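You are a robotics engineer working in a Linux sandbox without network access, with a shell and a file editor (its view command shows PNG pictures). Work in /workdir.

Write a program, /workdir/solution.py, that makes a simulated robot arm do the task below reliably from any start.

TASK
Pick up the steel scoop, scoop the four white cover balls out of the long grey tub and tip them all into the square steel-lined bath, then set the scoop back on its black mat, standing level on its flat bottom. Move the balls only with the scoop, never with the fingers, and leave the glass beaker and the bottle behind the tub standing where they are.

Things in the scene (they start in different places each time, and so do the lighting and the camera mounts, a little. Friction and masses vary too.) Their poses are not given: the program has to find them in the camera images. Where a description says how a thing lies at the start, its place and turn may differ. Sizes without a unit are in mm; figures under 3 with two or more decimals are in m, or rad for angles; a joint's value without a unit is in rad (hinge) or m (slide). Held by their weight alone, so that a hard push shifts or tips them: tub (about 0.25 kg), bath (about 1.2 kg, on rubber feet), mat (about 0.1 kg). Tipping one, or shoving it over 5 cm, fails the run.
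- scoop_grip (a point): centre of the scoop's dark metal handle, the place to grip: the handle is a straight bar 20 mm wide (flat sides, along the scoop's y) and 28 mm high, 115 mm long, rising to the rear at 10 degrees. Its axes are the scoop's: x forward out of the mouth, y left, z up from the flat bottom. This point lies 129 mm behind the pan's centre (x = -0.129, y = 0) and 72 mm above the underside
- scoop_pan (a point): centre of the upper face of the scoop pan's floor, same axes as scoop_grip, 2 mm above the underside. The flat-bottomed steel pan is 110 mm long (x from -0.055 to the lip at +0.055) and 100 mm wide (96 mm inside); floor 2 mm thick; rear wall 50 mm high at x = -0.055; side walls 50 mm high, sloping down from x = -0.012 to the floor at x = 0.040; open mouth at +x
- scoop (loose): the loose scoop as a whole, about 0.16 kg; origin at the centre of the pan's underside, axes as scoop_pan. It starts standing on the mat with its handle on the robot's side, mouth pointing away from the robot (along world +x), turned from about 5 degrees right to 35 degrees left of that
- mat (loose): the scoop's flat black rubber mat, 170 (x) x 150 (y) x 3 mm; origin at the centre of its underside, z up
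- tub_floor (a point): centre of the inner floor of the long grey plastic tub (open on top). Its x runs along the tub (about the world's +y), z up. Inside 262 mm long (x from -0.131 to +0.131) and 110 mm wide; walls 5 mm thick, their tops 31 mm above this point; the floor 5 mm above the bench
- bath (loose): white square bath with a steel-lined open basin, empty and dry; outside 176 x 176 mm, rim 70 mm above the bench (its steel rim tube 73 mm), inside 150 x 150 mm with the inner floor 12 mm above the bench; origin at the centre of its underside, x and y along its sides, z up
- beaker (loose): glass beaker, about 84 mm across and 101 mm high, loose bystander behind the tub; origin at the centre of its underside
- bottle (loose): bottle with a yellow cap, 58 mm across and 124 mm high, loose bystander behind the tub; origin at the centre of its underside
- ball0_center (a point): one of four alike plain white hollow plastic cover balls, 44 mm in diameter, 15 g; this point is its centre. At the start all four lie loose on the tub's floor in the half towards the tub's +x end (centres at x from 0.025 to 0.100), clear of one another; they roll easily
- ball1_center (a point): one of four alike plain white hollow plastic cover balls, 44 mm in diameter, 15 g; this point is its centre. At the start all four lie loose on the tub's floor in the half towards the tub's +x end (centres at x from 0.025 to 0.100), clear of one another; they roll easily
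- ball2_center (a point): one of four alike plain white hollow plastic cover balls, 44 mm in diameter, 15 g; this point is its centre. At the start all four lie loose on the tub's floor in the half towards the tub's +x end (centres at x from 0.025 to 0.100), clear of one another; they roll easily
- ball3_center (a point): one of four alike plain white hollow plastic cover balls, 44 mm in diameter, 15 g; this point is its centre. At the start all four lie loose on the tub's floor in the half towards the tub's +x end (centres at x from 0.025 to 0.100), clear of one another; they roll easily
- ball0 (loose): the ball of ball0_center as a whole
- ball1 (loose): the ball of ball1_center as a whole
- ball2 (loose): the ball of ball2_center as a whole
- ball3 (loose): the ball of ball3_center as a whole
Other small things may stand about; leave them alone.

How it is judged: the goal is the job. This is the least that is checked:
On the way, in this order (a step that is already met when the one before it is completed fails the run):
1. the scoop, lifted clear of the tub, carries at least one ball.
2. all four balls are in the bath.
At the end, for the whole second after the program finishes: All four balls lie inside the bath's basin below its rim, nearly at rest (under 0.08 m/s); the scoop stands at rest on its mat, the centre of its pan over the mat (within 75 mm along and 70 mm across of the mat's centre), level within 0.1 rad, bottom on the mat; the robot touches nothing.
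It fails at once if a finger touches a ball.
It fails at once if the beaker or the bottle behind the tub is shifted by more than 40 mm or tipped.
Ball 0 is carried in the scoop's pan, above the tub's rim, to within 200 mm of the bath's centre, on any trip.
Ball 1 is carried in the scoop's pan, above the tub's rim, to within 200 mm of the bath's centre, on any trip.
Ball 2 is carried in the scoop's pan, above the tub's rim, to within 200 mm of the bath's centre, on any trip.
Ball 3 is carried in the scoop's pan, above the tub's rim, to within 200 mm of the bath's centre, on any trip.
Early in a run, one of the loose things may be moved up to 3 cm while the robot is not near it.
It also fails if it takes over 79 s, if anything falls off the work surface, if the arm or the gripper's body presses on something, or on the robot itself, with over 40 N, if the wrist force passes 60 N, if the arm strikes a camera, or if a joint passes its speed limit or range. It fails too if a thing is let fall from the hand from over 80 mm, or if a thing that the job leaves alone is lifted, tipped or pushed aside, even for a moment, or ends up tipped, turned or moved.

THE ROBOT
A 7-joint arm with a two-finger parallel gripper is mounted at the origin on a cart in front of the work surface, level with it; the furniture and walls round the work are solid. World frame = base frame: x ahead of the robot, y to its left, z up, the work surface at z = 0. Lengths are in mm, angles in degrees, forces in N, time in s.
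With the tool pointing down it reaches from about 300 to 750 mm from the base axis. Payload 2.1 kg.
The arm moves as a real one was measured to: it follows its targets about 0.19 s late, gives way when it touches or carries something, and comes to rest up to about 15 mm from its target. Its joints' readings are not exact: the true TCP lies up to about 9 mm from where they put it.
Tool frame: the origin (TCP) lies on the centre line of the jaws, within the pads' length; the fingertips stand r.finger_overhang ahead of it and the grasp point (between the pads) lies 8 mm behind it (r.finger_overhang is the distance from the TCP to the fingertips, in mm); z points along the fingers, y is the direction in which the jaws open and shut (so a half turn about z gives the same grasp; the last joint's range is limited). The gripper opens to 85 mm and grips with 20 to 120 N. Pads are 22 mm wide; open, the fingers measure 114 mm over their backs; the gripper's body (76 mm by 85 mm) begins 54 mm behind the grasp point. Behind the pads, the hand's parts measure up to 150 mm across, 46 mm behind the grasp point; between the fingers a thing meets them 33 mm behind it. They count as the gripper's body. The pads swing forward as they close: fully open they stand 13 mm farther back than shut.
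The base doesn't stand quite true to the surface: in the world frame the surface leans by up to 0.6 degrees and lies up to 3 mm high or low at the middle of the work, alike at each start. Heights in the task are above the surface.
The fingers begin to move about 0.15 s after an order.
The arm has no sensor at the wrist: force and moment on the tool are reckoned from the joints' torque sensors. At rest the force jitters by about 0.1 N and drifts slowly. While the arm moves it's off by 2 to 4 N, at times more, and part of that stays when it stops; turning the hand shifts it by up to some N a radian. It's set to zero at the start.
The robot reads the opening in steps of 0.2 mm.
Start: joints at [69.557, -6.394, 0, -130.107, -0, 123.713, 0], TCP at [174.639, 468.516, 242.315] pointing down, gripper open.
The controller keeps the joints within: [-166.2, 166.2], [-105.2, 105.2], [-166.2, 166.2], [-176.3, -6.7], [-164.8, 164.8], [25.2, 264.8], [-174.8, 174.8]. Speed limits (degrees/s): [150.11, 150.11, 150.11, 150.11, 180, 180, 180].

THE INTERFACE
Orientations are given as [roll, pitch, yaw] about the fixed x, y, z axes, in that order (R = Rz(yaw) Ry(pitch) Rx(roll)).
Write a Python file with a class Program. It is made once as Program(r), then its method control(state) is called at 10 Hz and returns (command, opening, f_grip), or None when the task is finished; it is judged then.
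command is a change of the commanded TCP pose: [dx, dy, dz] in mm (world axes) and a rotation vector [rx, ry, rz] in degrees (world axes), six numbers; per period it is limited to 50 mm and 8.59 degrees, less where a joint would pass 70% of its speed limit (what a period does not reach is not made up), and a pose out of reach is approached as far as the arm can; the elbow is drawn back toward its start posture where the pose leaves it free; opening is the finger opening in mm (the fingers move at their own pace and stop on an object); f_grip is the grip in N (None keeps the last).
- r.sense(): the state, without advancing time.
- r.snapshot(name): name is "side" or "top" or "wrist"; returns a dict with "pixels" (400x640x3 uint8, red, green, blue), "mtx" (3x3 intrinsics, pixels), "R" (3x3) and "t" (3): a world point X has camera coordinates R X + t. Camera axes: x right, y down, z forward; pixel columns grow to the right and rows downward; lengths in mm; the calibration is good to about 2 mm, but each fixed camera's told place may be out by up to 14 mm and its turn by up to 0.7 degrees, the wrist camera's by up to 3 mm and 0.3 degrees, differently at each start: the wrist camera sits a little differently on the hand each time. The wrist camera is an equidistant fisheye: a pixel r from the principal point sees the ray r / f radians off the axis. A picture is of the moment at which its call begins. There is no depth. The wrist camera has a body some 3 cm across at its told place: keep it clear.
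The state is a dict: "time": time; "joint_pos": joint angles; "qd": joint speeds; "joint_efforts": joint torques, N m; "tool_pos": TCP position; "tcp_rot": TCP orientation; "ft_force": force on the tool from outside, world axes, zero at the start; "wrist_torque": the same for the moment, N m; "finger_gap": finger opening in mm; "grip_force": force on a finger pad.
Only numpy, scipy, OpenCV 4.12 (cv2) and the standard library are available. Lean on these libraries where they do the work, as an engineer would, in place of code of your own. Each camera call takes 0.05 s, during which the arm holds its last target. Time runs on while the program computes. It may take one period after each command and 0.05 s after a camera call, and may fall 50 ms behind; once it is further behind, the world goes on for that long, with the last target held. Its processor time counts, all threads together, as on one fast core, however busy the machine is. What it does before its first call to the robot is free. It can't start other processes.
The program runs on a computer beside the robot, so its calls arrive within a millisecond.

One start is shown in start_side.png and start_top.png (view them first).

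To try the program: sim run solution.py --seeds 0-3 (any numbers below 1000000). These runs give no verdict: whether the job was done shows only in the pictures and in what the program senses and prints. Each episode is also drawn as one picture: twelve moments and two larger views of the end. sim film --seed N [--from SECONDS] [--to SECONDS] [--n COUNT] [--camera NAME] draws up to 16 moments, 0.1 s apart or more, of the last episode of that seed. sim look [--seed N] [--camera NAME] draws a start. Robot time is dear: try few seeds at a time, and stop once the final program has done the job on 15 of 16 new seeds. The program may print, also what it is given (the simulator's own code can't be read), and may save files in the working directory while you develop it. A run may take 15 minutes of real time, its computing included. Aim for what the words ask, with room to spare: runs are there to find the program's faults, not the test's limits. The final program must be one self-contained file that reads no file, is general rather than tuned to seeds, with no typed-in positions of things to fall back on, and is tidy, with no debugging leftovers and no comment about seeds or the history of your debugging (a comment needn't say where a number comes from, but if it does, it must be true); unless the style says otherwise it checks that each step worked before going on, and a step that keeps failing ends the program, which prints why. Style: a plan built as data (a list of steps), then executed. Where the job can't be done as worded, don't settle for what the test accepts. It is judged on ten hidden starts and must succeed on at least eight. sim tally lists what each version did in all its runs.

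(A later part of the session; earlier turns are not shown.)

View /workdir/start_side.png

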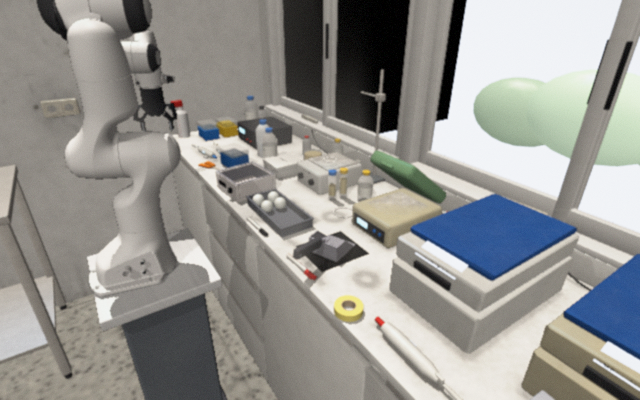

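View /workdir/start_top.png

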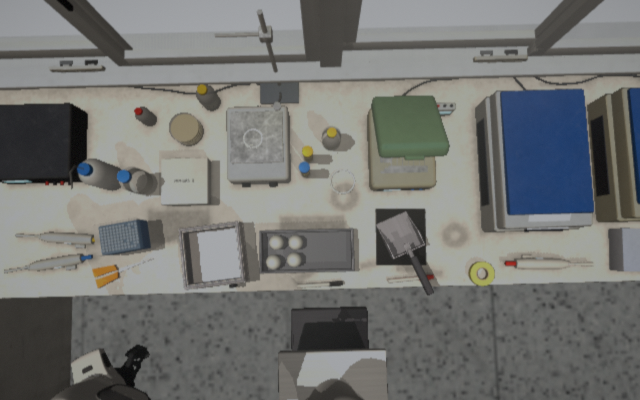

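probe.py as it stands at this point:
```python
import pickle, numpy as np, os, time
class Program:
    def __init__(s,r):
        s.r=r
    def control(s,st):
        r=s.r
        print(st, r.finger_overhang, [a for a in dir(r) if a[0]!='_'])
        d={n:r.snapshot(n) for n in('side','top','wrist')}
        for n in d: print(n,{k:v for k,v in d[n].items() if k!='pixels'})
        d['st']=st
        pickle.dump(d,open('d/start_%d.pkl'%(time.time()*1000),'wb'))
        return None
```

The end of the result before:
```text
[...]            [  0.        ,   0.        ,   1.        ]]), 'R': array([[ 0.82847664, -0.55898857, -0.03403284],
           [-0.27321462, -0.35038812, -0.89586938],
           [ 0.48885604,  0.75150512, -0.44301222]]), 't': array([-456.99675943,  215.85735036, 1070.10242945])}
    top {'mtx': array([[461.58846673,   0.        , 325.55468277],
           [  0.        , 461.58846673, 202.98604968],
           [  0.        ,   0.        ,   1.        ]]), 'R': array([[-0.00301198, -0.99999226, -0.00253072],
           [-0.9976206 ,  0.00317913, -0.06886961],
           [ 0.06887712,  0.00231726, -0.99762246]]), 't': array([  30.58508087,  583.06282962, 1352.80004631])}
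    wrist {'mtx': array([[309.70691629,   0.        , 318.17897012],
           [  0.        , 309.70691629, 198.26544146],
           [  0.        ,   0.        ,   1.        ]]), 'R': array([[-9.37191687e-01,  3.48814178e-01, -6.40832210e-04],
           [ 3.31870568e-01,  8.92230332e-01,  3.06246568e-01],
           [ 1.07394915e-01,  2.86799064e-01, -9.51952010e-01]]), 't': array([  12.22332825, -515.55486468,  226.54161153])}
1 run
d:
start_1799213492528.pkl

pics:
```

```bash
cd /workdir; sim run probe.py --seeds 1-7 | grep -v '^  ' ; ls d pics; cat > v.py <<'E'
import pickle,glob,cv2,numpy as np
fs=sorted(glob.glob('d/start_*'))
D=[pickle.load(open(f,'rb')) for f in fs]
ims=[cv2.resize(d['top']['pixels'][140:330,130:500,::-1],None,fx=2.4,fy=2.4,interpolation=cv2.INTER_CUBIC) for d in D]
cv2.imwrite('a.png',np.vstack([np.hstack(ims[i:i+2]) for i in range(0,8,2)]))
cv2.imwrite('b.png',cv2.resize(D[0]['wrist']['pixels'][...,::-1],None,fx=2,fy=2))
from scipy.spatial.transform import Rotation as Ro
for d in D:
    R=Ro.from_euler('xyz',d['st']['tcp_rot'],degrees=True).as_matrix()
    w=d['wrist']; c=-w['R'].T@w['t']
    print(R.T@(c-d['st']['tool_pos']), (R.T@w['R'].T).round(3).tolist(), [(-d[k]['R'].T@d[k]['t']).round() for k in('top','side')])
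E
python3 v.py
```

View /workdir/a.png

View /workdir/b.png

```text
seed 1: ran (1.45 s)
seed 2: ran (1.45 s)
seed 3: ran (1.45 s)
seed 4: ran (1.45 s)
seed 5: ran (1.45 s)
seed 6: ran (1.45 s)
seed 7: ran (1.45 s)
7 run
d:
start_1799213492528.pkl
start_1799213512018.pkl
start_1799213512493.pkl
start_1799213512664.pkl
start_1799213513515.pkl
start_1799213518738.pkl
start_1799213519088.pkl
start_1799213519619.pkl

pics:
[ -78.5783278    11.77947494 -132.21484298] [[-0.0, 0.951, 0.308], [-1.0, -0.001, 0.0], [0.001, -0.308, 0.951]] [array([ 489.,   26., 1390.]), array([ -86., -984.,  652.])]
[ -78.5803725    11.77759287 -132.2153366 ] [[-0.0, 0.951, 0.308], [-1.0, -0.001, 0.0], [0.001, -0.308, 0.951]] [array([ 486.,    7., 1410.]), array([ -86., -979.,  671.])]
[ -78.57872071   11.77612716 -132.21632398] [[-0.0, 0.951, 0.308], [-1.0, -0.001, 0.0], [0.001, -0.308, 0.951]] [array([ 478.,   18., 1379.]), array([ -68., -980.,  676.])]
[ -78.58433252   11.77690311 -132.21206133] [[-0.0, 0.951, 0.308], [-1.0, -0.001, 0.0], [0.001, -0.308, 0.951]] [array([ 472.,    6., 1417.]), array([ -60., -980.,  672.])]
[ -78.57960871   11.77746029 -132.21316183] [[-0.0, 0.951, 0.308], [-1.0, -0.001, 0.0], [0.001, -0.308, 0.951]] [array([ 482.,   15., 1372.]), array([ -79., -981.,  677.])]
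[ -78.57996227   11.77473944 -132.21471503] [[-0.0, 0.951, 0.308], [-1.0, -0.001, 0.0], [0.001, -0.308, 0.951]] [array([ 459.,   14., 1405.]), array([ -61., -991.,  666.])]
[ -78.57940538   11.77332356 -132.2131153 ] [[-0.0, 0.951, 0.308], [-1.0, -0.001, 0.0], [0.001, -0.308, 0.951]] [array([ 464.,   -3., 1411.]), array([ -86., -982.,  682.])]
[ -78.57347444   11.77363552 -132.21662888] [[-0.0, 0.951, 0.308], [-1.0, -0.001, 0.0], [0.001, -0.308, 0.951]] [array([ 478.,   23., 1378.]), array([ -86., -999.,  651.])]
```

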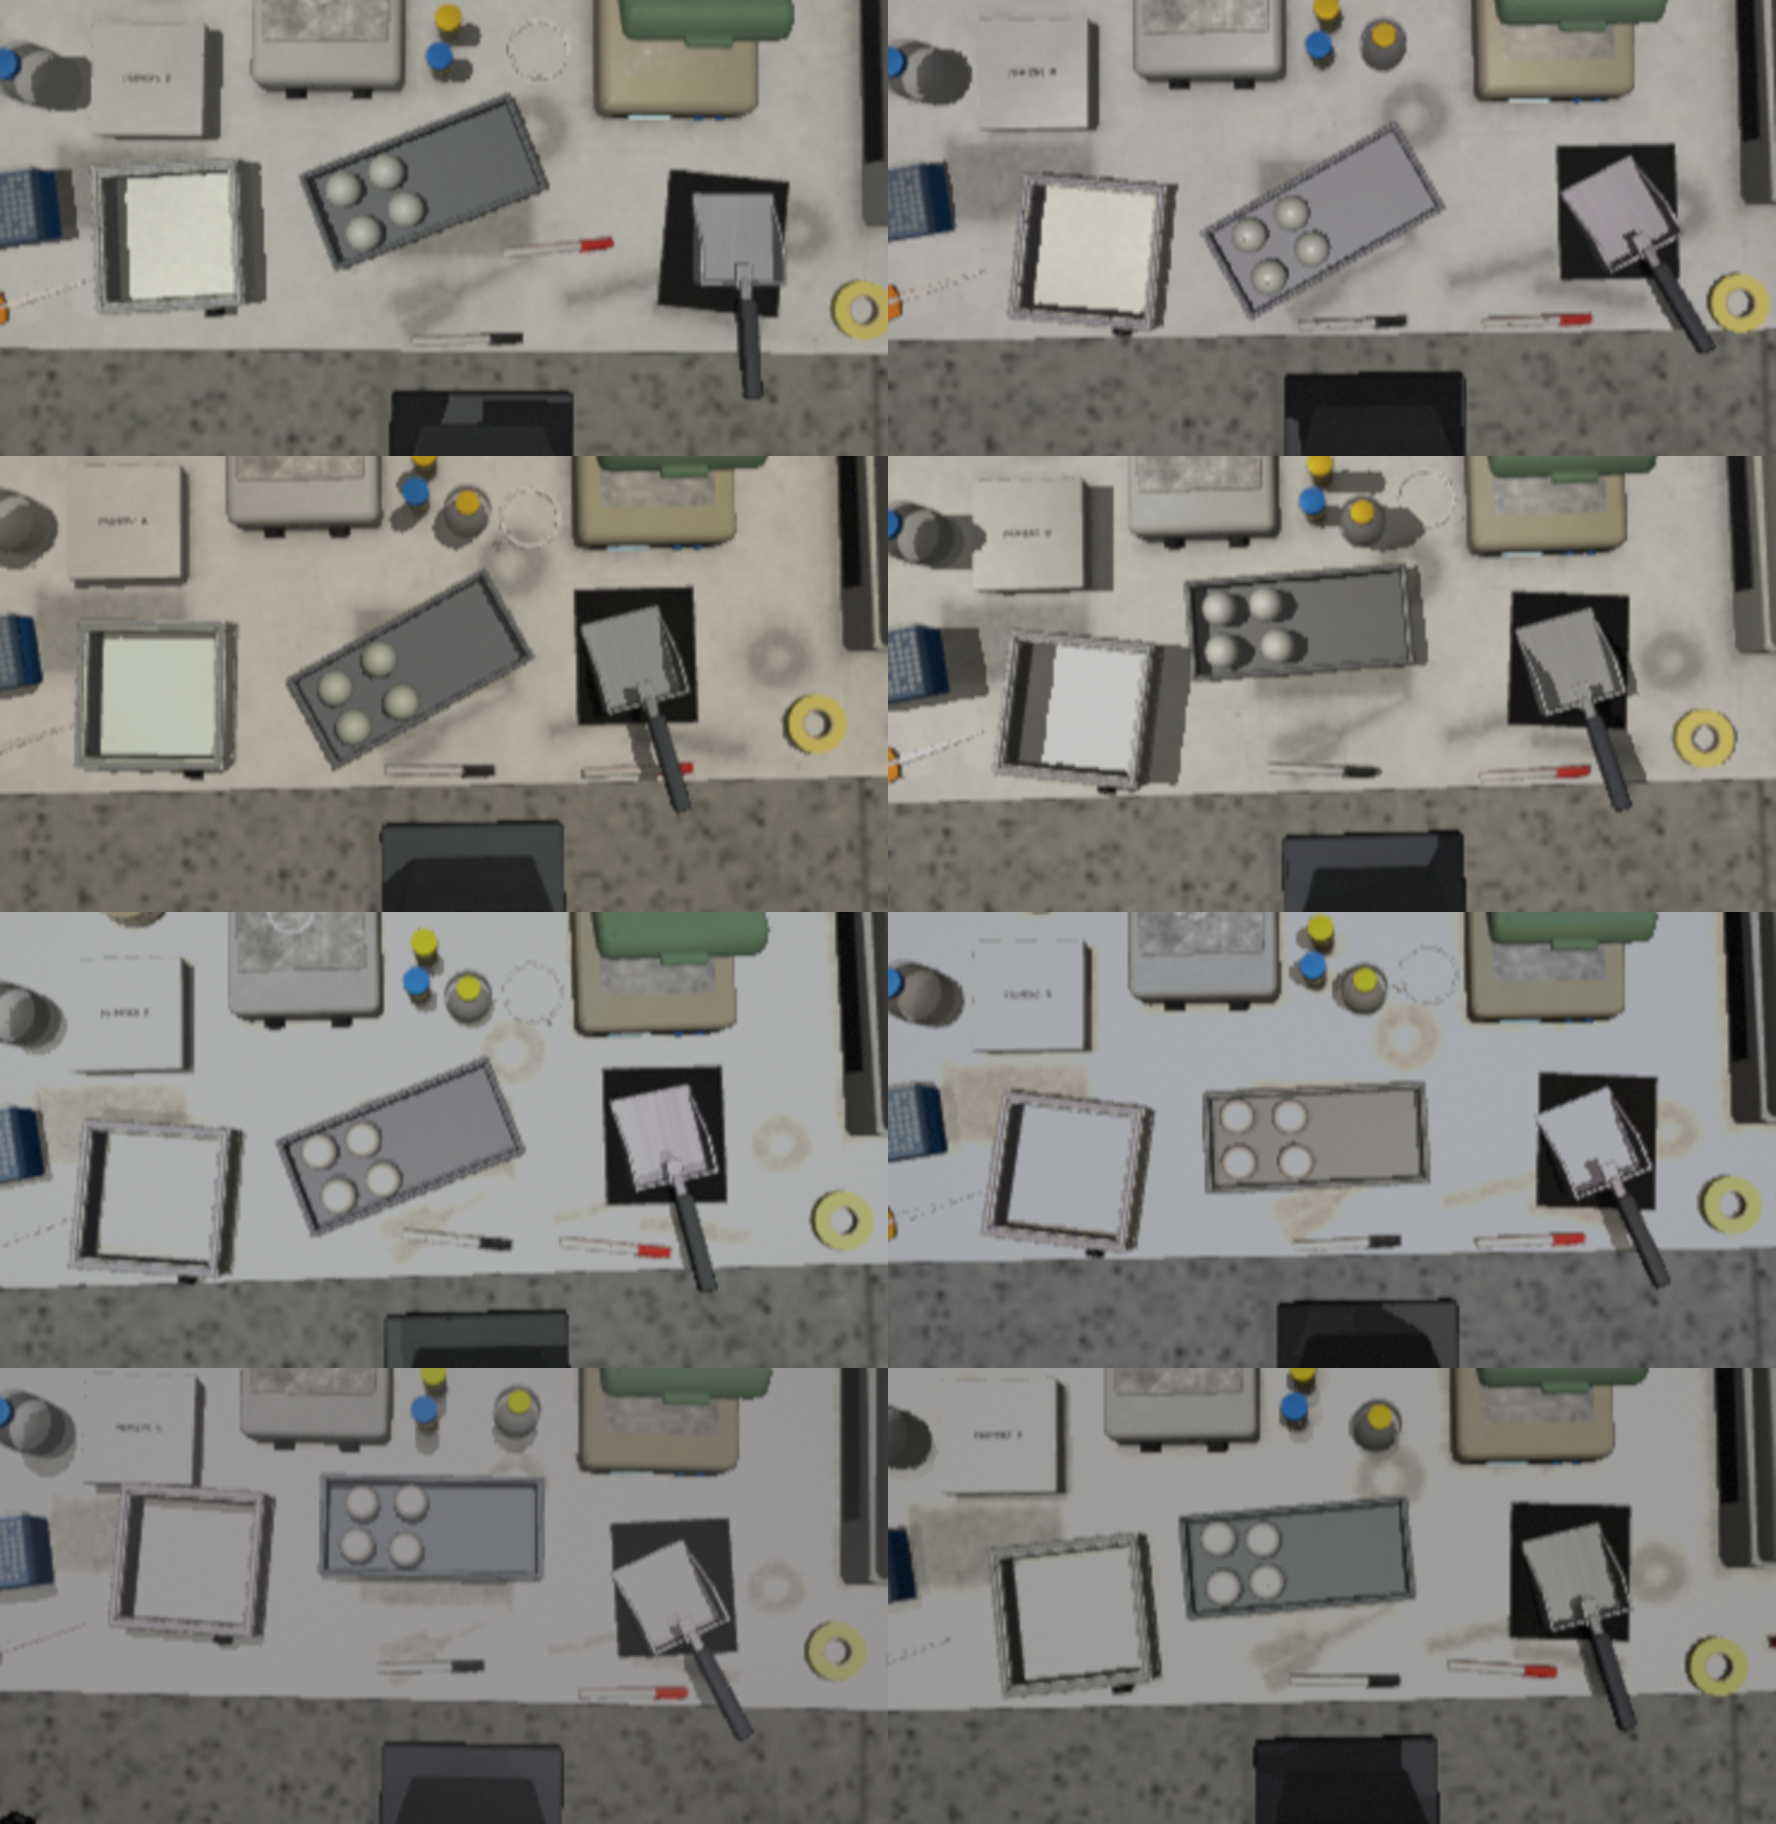

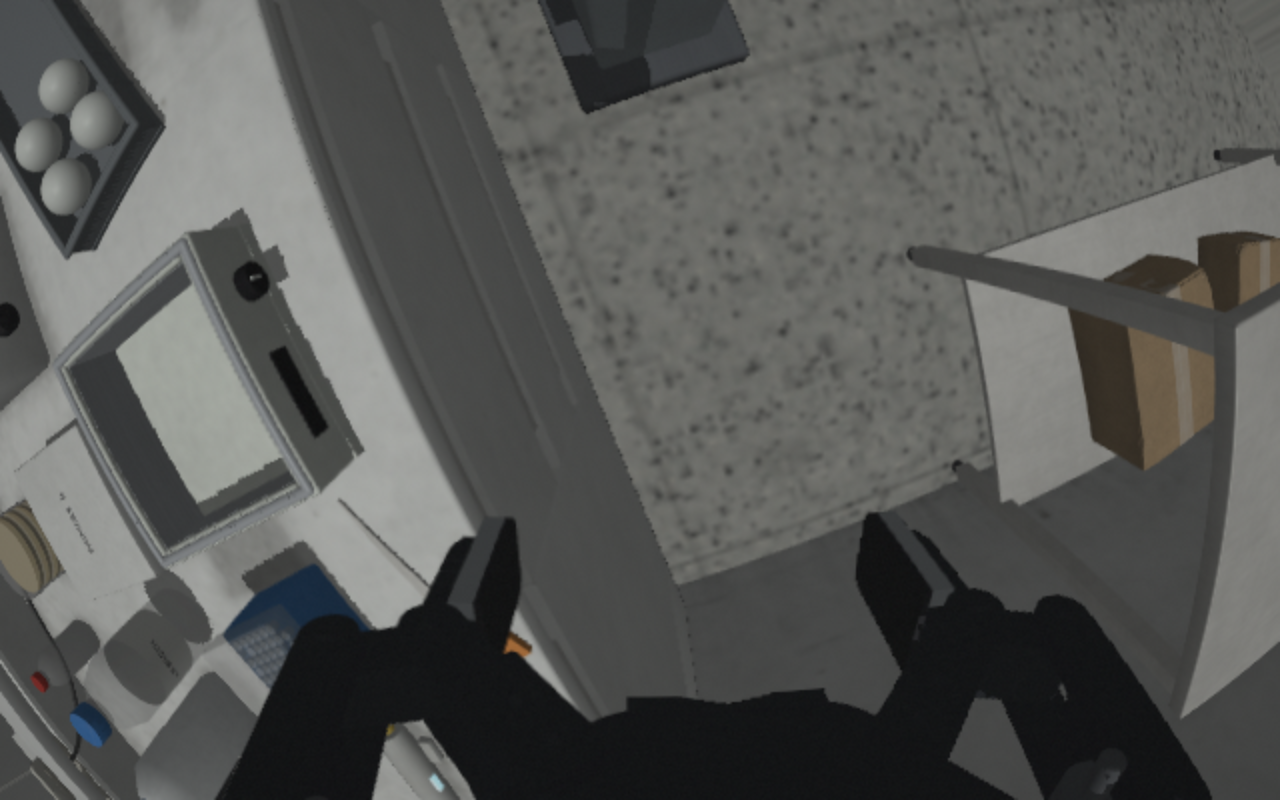

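```bash
cd /workdir; cat > vis.py <<'E'
import cv2
import numpy as np
from scipy.ndimage import map_coordinates
from scipy.optimize import least_squares
from scipy.spatial.transform import Rotation


def pose(xyz=(0, 0, 0), yaw=0.0, pitch=0.0, roll=0.0):
    """4x4 transform from a position (mm) and angles (degrees); positive pitch dips the x axis."""
    T = np.eye(4)
    T[:3, :3] = Rotation.from_euler("xyz", [roll, pitch, yaw], degrees=True).as_matrix()
    T[:3, 3] = xyz
    return T


def apply(T, points):
    return np.asarray(points, float) @ T[:3, :3].T + T[:3, 3]


def yaw_of(T):
    return np.degrees(np.arctan2(T[1, 0], T[0, 0]))


inv = np.linalg.inv


class View:
    """One camera picture with its geometry."""

    def __init__(self, shot, fisheye):
        self.rgb = shot["pixels"]
        self.grey = cv2.cvtColor(self.rgb, cv2.COLOR_RGB2GRAY).astype(np.float32)
        self.focal, self.centre = shot["mtx"][0, 0], shot["mtx"][:2, 2]
        self.fisheye = fisheye
        self.from_world = np.eye(4)
        self.from_world[:3, :3], self.from_world[:3, 3] = shot["R"], shot["t"]
        self.eye = inv(self.from_world)[:3, 3]

    def project(self, points):
        p = apply(self.from_world, points)
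        if not self.fisheye:
            return self.centre + self.focal * p[..., :2] / p[..., 2:]
        r = np.linalg.norm(p[..., :2], axis=-1, keepdims=True) + 1e-9
        return self.centre + self.focal * np.arctan2(r, p[..., 2:]) * p[..., :2] / r

    def rectify(self, frame, xs, ys):
        """Log brightness on the z = 0 plane of `frame`; rows follow xs and columns ys."""
        grid = np.stack(np.meshgrid(xs, ys, [0.0], indexing="ij"), -1)[:, :, 0]
        uv = self.project(apply(frame, grid)).astype(np.float32)
        return np.log(8 + cv2.remap(self.grey, uv, None, cv2.INTER_LINEAR, borderMode=cv2.BORDER_REPLICATE))


def find_rectangle(view, size, height, yaws, accept, step=3.0):
    """Best place for a level rectangle, darker than its surroundings along all four sides."""
    a, b = (int(round(s / 2 / step)) for s in size)
    xs, ys = np.arange(300, 760, step), np.arange(-640, 640, step)
    plane = view.rectify(pose((0, 0, height)), xs, ys)
    gx = cv2.Sobel(plane, -1, 0, 1) / 8
    gy = cv2.Sobel(plane, -1, 1, 0) / 8
    X, Y = np.meshgrid(xs, ys, indexing="ij")
    allowed = accept(X, Y)
    best = (-1, None)
    n = int(np.hypot(a, b)) + 2
    for yaw in yaws:
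        c, s = np.cos(np.radians(yaw)), np.sin(np.radians(yaw))
        corners = np.array([[a, b], [-a, b], [-a, -b], [a, -b]]) @ np.array([[c, s], [-s, c]])
        score = 1.0
        for p, q in zip(corners, np.roll(corners, -1, 0)):
            out = (p + q) / np.linalg.norm(p + q)
            edge = cv2.dilate(np.clip(out[0] * gx + out[1] * gy, 0, 0.08), np.ones((3, 3)))
            kernel = np.zeros((2 * n + 1, 2 * n + 1), np.float32)
            cv2.line(kernel, np.int32(np.round(p + n))[::-1], np.int32(np.round(q + n))[::-1], 1.0)
            score = score * np.maximum(cv2.filter2D(edge, -1, kernel / kernel.sum() / 0.08, borderType=cv2.BORDER_CONSTANT), 0)
        score = cv2.blur(score, (3, 3)) ** 0.25 * allowed
        i = np.unravel_index(np.argmax(score), score.shape)
        if score[i] > best[0]:
            best = (score[i], pose((X[i], Y[i], 0), yaw))
    return best
E
cat > t1.py <<'E'
from vis import *
import pickle,glob,time
cv2.setNumThreads(1)
D=[pickle.load(open(f,'rb')) for f in sorted(glob.glob('d/start_*'))]
ims=[]
for d in D:
    v=View(d['top'],False); im=cv2.resize(v.rgb[...,::-1],None,fx=2,fy=2)
    t=time.time(); o=[]
    for size,h,yaws in(((170,150),3,range(-15,16,3)),((272,120),36,range(75,130,3)),((170,170),70,range(-15,16,3))):
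        s,T=find_rectangle(v,size,h,yaws,lambda X,Y:X<620)
        o.append((round(float(s),2),T[:2,3].tolist(),round(yaw_of(T))))
        P=v.project(apply(T,[[a*size[0]/2,b*size[1]/2,h] for a,b in((1,1),(1,-1),(-1,-1),(-1,1))]))
        cv2.polylines(im,[np.int32(P*2+1)],True,(0,0,255))
    print(o,time.time()-t); ims.append(im[280:660,200:1080])
cv2.imwrite('a.png',np.vstack([np.hstack(ims[i:i+2]) for i in range(0,8,2)]))
E
python3 t1.py
```

View /workdir/a.png

```text
/workdir/vis.py:74: RuntimeWarning: invalid value encountered in power
  score = cv2.blur(score, (3, 3)) ** 0.25 * allowed
Traceback (most recent call last):
  File "/workdir/t1.py", line 11, in <module>
    o.append((round(float(s),2),T[:2,3].tolist(),round(yaw_of(T))))
                                ~^^^^^^
TypeError: 'NoneType' object is not subscriptable
```

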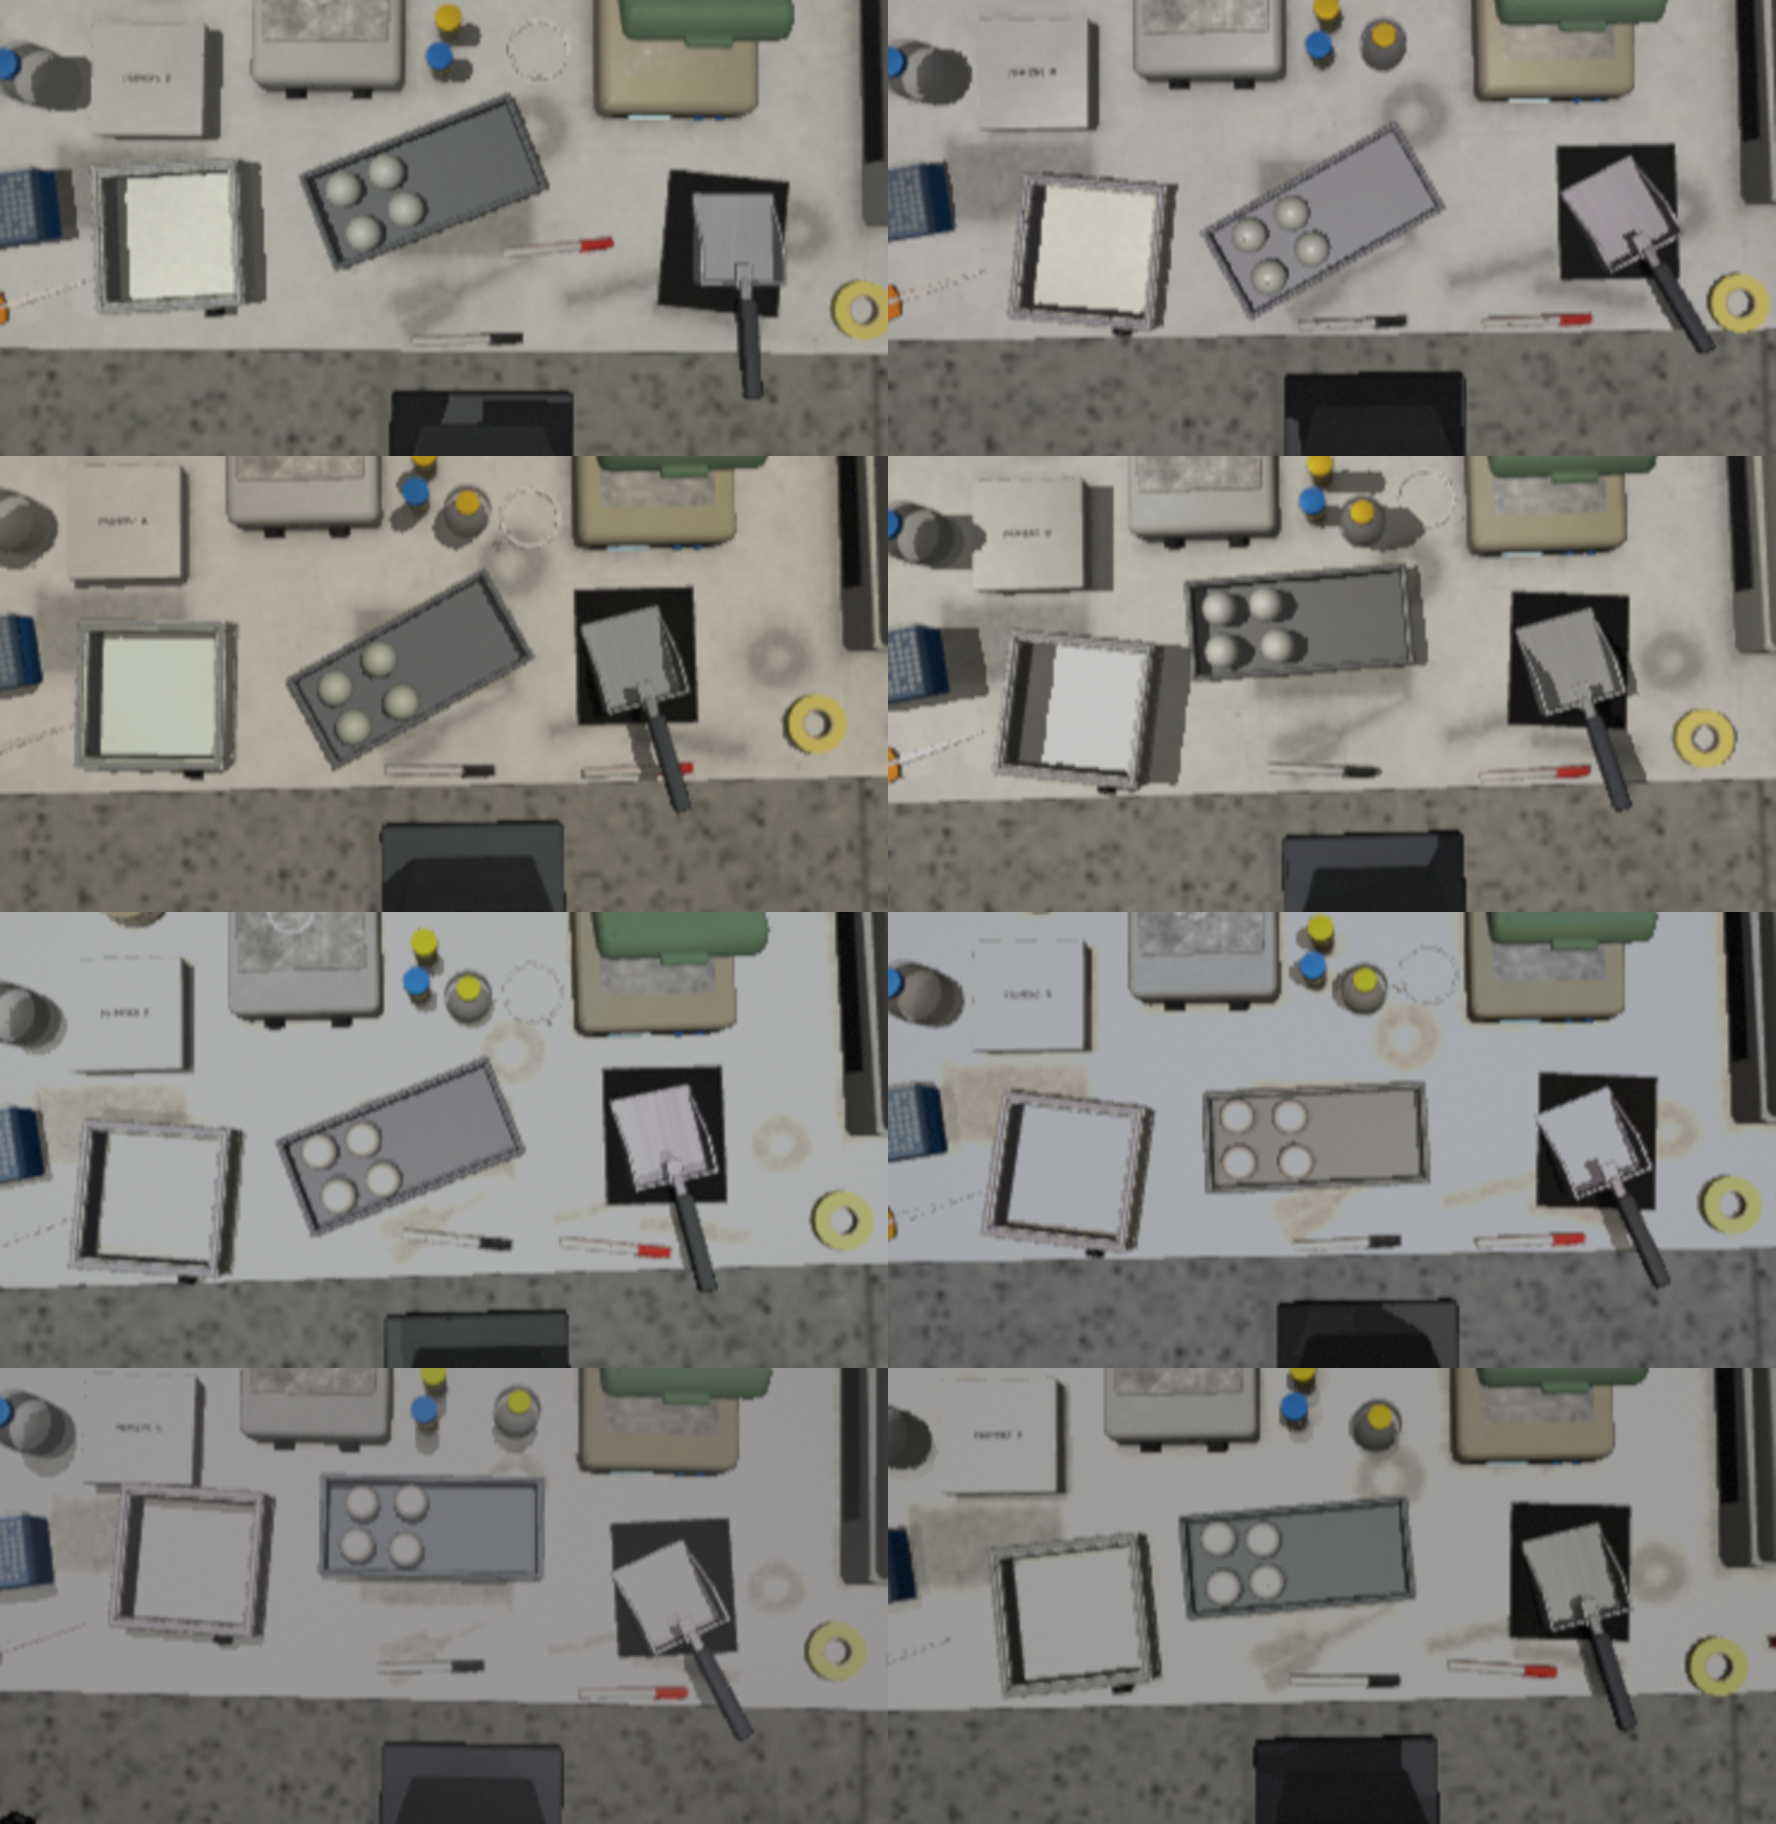

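```bash
cd /workdir; sed -i 's/score = cv2.blur(score, (3, 3)) \*\* 0.25/score = np.abs(cv2.blur(score, (3, 3))) ** 0.25/' vis.py; python3 t1.py
```

View /workdir/a.png

```text
[(0.98, [468.0, -286.0], -6), (0.99, [543.0, 83.0], 111), (0.79, [474.0, 374.0], 6)] 0.8442163467407227
[(0.99, [480.0, -319.0], 0), (0.99, [477.0, 53.0], 120), (0.99, [447.0, 323.0], -6)] 0.8297708034515381
[(0.99, [480.0, -184.0], 0), (1.0, [465.0, 98.0], 117), (0.96, [435.0, 386.0], 0)] 0.8269021511077881
[(0.99, [498.0, -247.0], -6), (0.92, [549.0, 95.0], 93), (0.94, [462.0, 353.0], -9)] 0.8086333274841309
[(0.99, [486.0, -226.0], 0), (1.0, [480.0, 95.0], 111), (0.9, [438.0, 377.0], -6)] 0.8087408542633057
[(0.98, [465.0, -286.0], -3), (0.99, [480.0, 68.0], 90), (0.99, [450.0, 356.0], -9)] 0.7925591468811035
[(0.98, [477.0, -256.0], 6), (0.94, [543.0, 50.0], 90), (0.93, [486.0, 332.0], 0)] 0.7979378700256348
[(0.99, [492.0, -274.0], -3), (0.99, [510.0, 68.0], 96), (0.95, [441.0, 317.0], 6)] 0.834601879119873
```

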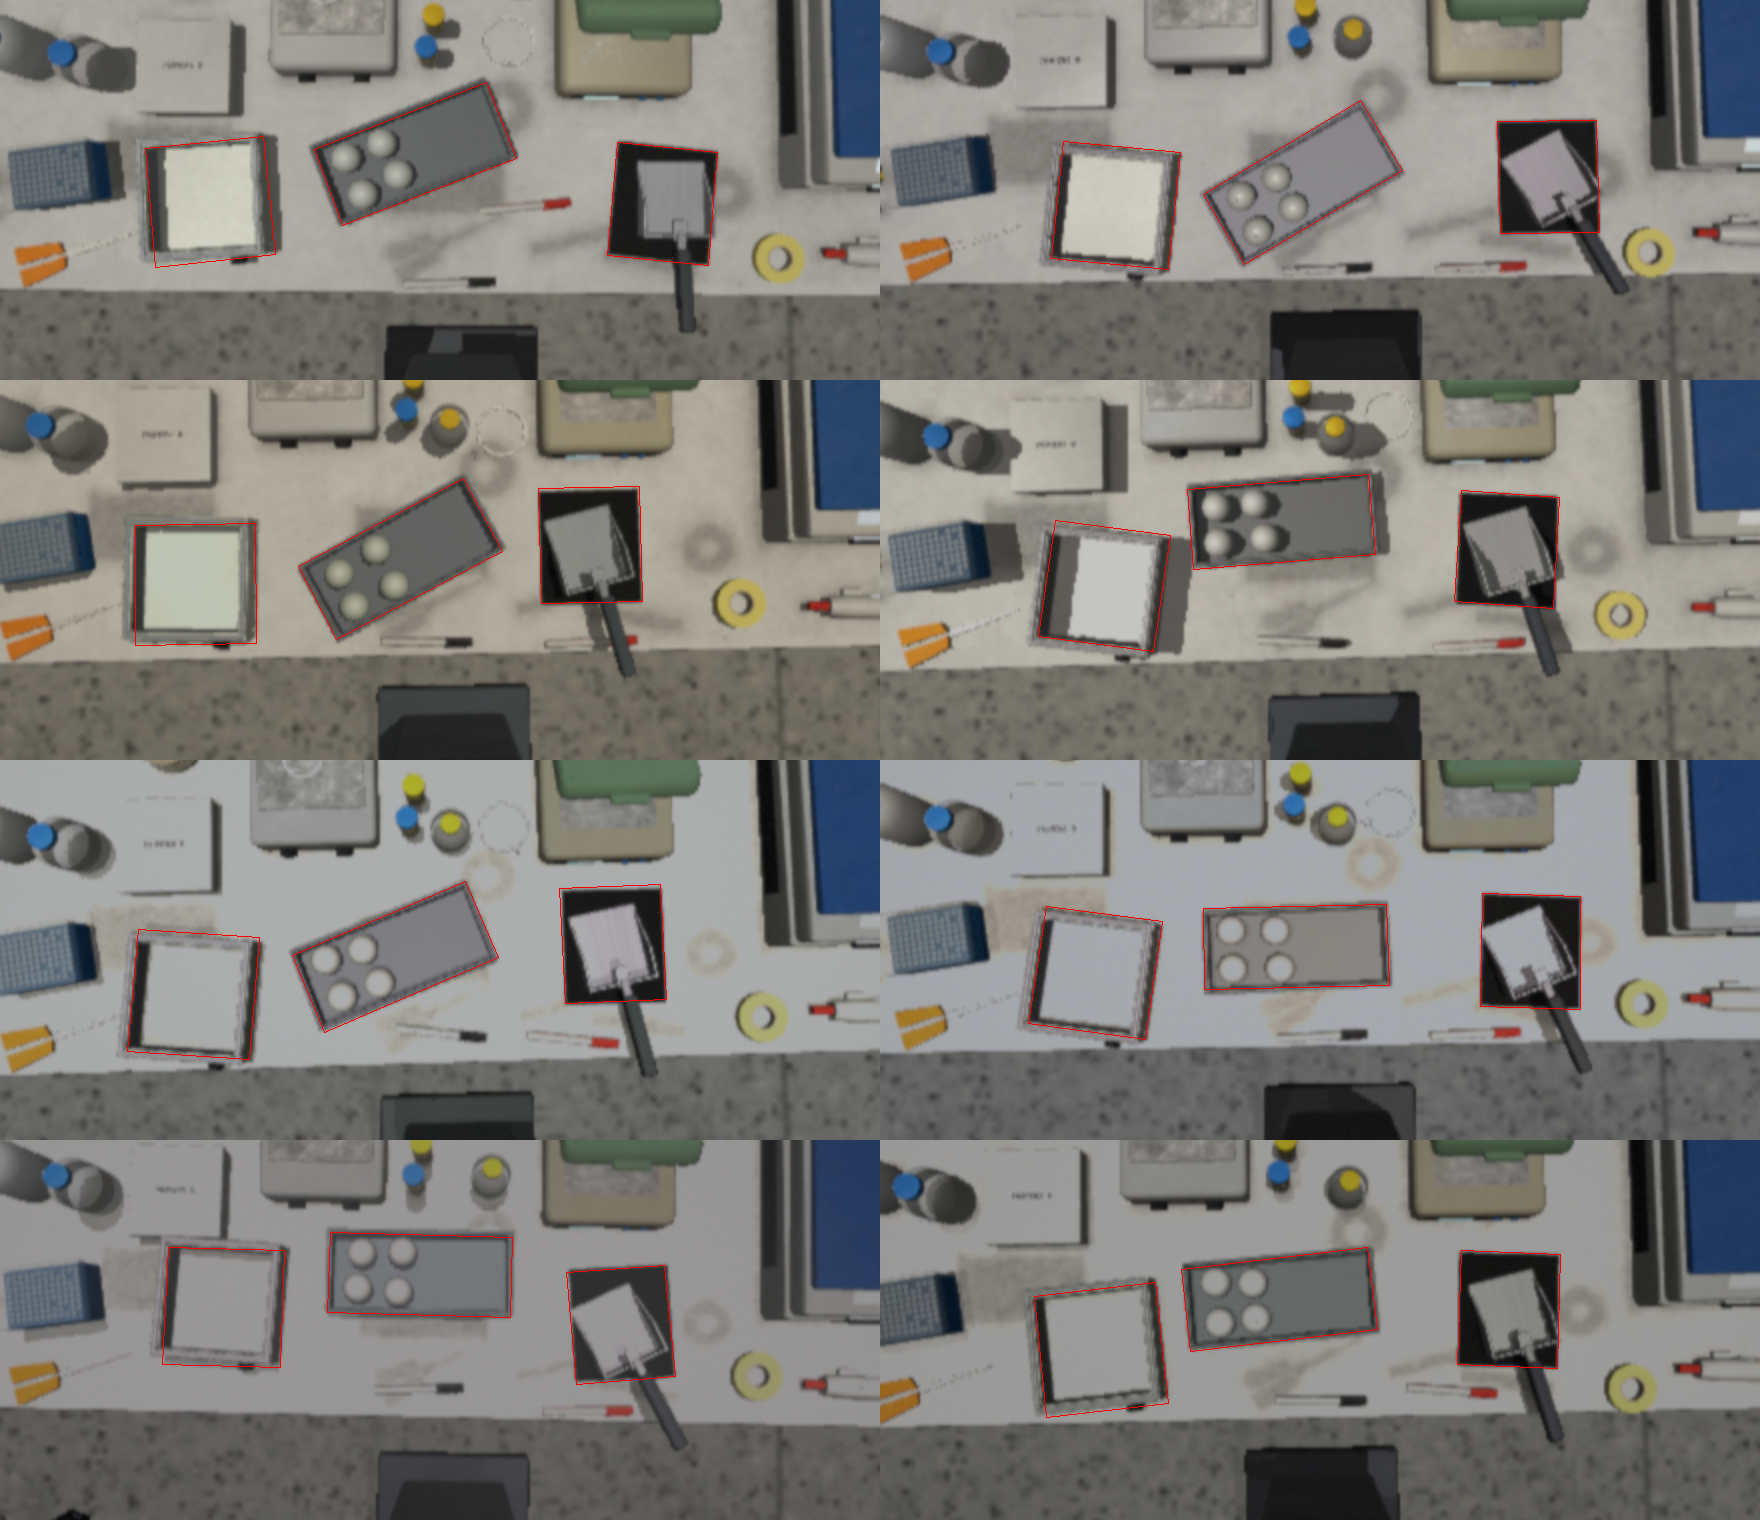

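```bash
cd /workdir; cat vis.py > p2.py; cat >> p2.py <<'E'
import pickle,time
cv2.setNumThreads(1)
TILT=25
# tool frame in scoop frame
G=pose((-129,0,75))@pose(pitch=-TILT)@pose(yaw=180,roll=180)@pose((0,0,8))
def tcp(st):
    r=st['tcp_rot']; return pose(st['tool_pos'],r[2],r[1],r[0])
def delta(A,B):
    return np.r_[B[:3,3]-A[:3,3],Rotation.from_matrix(B[:3,:3]@A[:3,:3].T).as_rotvec(degrees=True)]
def shift(A,d):
    B=A.copy();B[:3,3]+=d[:3];B[:3,:3]=Rotation.from_rotvec(d[3:],degrees=True).as_matrix()@A[:3,:3];return B
class Program:
    def __init__(s,r):
        s.r=r;s.g=s.run();s.log=[];s.shots=[];s.cmd=None
    def control(s,st):
        s.st=st
        if s.cmd is None: s.cmd=tcp(st)
        T=next(s.g,None)
        if T is None:
            pickle.dump((s.log,s.shots),open('d/sur_%d.pkl'%(time.time()*1000),'wb'));return None
        d=delta(s.cmd,T);s.cmd=T;s.log.append((st,T))
        return d,85,None
    def move(s,T,t,w=12):
        A=s.cmd;d=delta(A,T);n=int(t*10)
        for i in range(1,n+1):
            yield shift(A,d*(1-np.cos(np.pi*i/n))/2)
        for i in range(w): yield T
        print(delta(tcp(s.st),T).round(1),s.st['joint_pos'].round(),s.st['ft_force'].round(1))
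        s.shots.append((s.r.snapshot('wrist'),s.st))
    def run(s):
        sh=s.r.snapshot('top');v=View(sh,False);s.shots.append((sh,s.st))
        mat,tub,bath=[find_rectangle(v,size,h,yaws,lambda X,Y:X<620)[1] for size,h,yaws in(((170,150),3,range(-15,16,3)),((272,120),36,range(75,130,3)),((170,170),70,range(-15,16,3)))]
        yield from s.move(bath@pose((0,-120,170),90)@G,3)
        yield from s.move(tub@pose((-60,0,130))@G,2)
        yield from s.move(tub@pose((-60,0,60))@G,1)
        yield from s.move(tub@pose((60,0,60))@G,3)
        yield from s.move(tub@pose((-60,0,130))@G,2,1)
        yield from s.move(pose(mat[:3,3]+[0,0,130],15)@G,2.5)
        yield from s.move(pose(mat[:3,3]+[0,0,65],15)@G,1)
E
sim run p2.py --seeds 0-2; ls pics
cat > v2.py <<'E'
import pickle,glob,cv2,numpy as np
rows=[]
for f in sorted(glob.glob('d/sur_*')):
    log,sh=pickle.load(open(f,'rb'))
    rows.append(np.vstack([sh[i][0]['pixels'][...,::-1] for i in (1,2,3,6,7)]))
cv2.imwrite('a.png',np.hstack(rows))
E
python3 v2.py
```

View /workdir/a.png

```text
seed 0: ran (24.03 s, 0.53 s of it while the program computed)
  peaks (forces smoothed over 0.04 s; joint_speed as a share of its limit): {'wrist_N': 0.67, 'joint_speed': 0.27}
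  printed:
    [ 4.1  3.3  4.1  1.   0.3 -0.6] [  20.   -3.  -15. -129.   28.  122.   72.] [-0.7 -7.6 -2.7]
    [ 0.9 -1.8  3.7  0.1  0.7 -0.1] [-14.  27.  -3. -92.  22. 103.  44.] [ 2.  -6.7 -2.7]
    [ 1.1 -1.8 -0.1 -0.3 -0.6  0. ] [-19.  32.   4. -94.  19. 109.  45.] [ 1.  -8.2 -1.4]
    [-1.2  3.1  5.5  0.1 -0.9 -1.1] [ -16.   23.   10. -110.   20.  118.   50.] [-0.1 -8.  -2. ]
    [ 0.6 -4.6  2.5  0.3  0.6  1.3] [-21.  26.   6. -93.  18. 105.  48.] [ 0.1 -6.7 -2.9]
    [-1.  -1.   5.9 -0.6 -1.3 -1.4] [ -42.  -11.   -8. -147.   33.  140.   89.] [-3.8 -5.3 -2.2]
    [ 2.5 -5.5  2.5 -1.  -1.  -0.2] [ -41.   -4.   -7. -149.   44.  148.   79.] [-4.9 -5.7 -2.5]
seed 1: ran (24.29 s, 0.79 s of it while the program computed)
  peaks (forces smoothed over 0.04 s; joint_speed as a share of its limit): {'wrist_N': 0.55, 'joint_speed': 0.25}
  printed:
    [ 6.3  2.2  2.9  0.6 -0.7 -0.8] [  23.  -16.  -16. -144.   26.  128.   82.] [-4.9  3.8  0.4]
    [-0.3 -1.9  4.7 -0.   0.8  0.2] [  -7.   17.   -9. -106.   22.  106.   38.] [-4.2  2.2  1.7]
    [ 0.5 -2.3  0.3 -0.4 -0.6  0.2] [ -15.   23.    0. -108.   20.  112.   38.] [-3.8  2.4  1.3]
    [-1.1  2.6  4.9  0.  -0.9 -1.2] [ -12.   14.    8. -124.   22.  120.   43.] [-3.5  2.4 -0.1]
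    [ 0.3 -4.7  2.9  0.4  0.8  1.3] [ -17.   16.    3. -107.   19.  107.   42.] [-4.5  2.7  0.1]
    [-0.2 -0.2  5.  -0.9 -1.  -0.7] [ -33.  -23.   -5. -160.   34.  146.  100.] [-1.2  4.4  0.6]
    [ 5.5 -4.8  3.7 -0.8 -1.4 -0. ] [ -24.  -14.  -11. -162.   45.  157.   90.] [-2.   5.2  0.6]
seed 2: ran (24.16 s, 0.66 s of it while the program computed)
  peaks (forces smoothed over 0.04 s; joint_speed as a share of its limit): {'wrist_N': 0.55, 'joint_speed': 0.24}
  printed:
    [ 5.6  1.3  2.6  0.6 -0.6 -1.5] [  20.  -21.  -16. -149.   24.  131.   87.] [-0.8  0.5  1.5]
    [ 0.3 -1.9  4.5  0.2  0.5 -0.2] [  -9.   14.  -10. -112.   28.  114.   54.] [-2.7 -0.4 -0.2]
    [ 0.3 -2.6  0.2 -0.5 -0.5 -0.4] [ -18.   20.    0. -114.   28.  121.   52.] [-2.4 -0.7 -0.5]
    [-0.9  2.9  5.9  0.  -0.8 -1.9] [ -15.   17.    9. -121.   28.  128.   60.] [-1.2 -0.4 -0.3]
    [-3.5 -3.5  6.8  0.3  0.5  0.5] [ -22.   14.    4. -113.   25.  116.   57.] [-2.2 -0.7 -0.9]
    [-0.8 -0.6  6.  -0.4 -1.3 -1.9] [ -37.  -13.   -7. -149.   34.  143.   94.] [-1.1  1.4 -1.1]
    [ 4.6 -4.8  3.3 -0.8 -1.2 -0.8] [ -34.   -5.   -7. -151.   46.  151.   84.] [-0.8 -0.1  0.2]
seed 0 drawn, picture: /workdir/pics/film_11_0.png
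seed 1 drawn, picture: /workdir/pics/film_11_1.png
seed 2 drawn, picture: /workdir/pics/film_11_2.png
3 run
film_11_0.png
film_11_1.png
film_11_2.png
```

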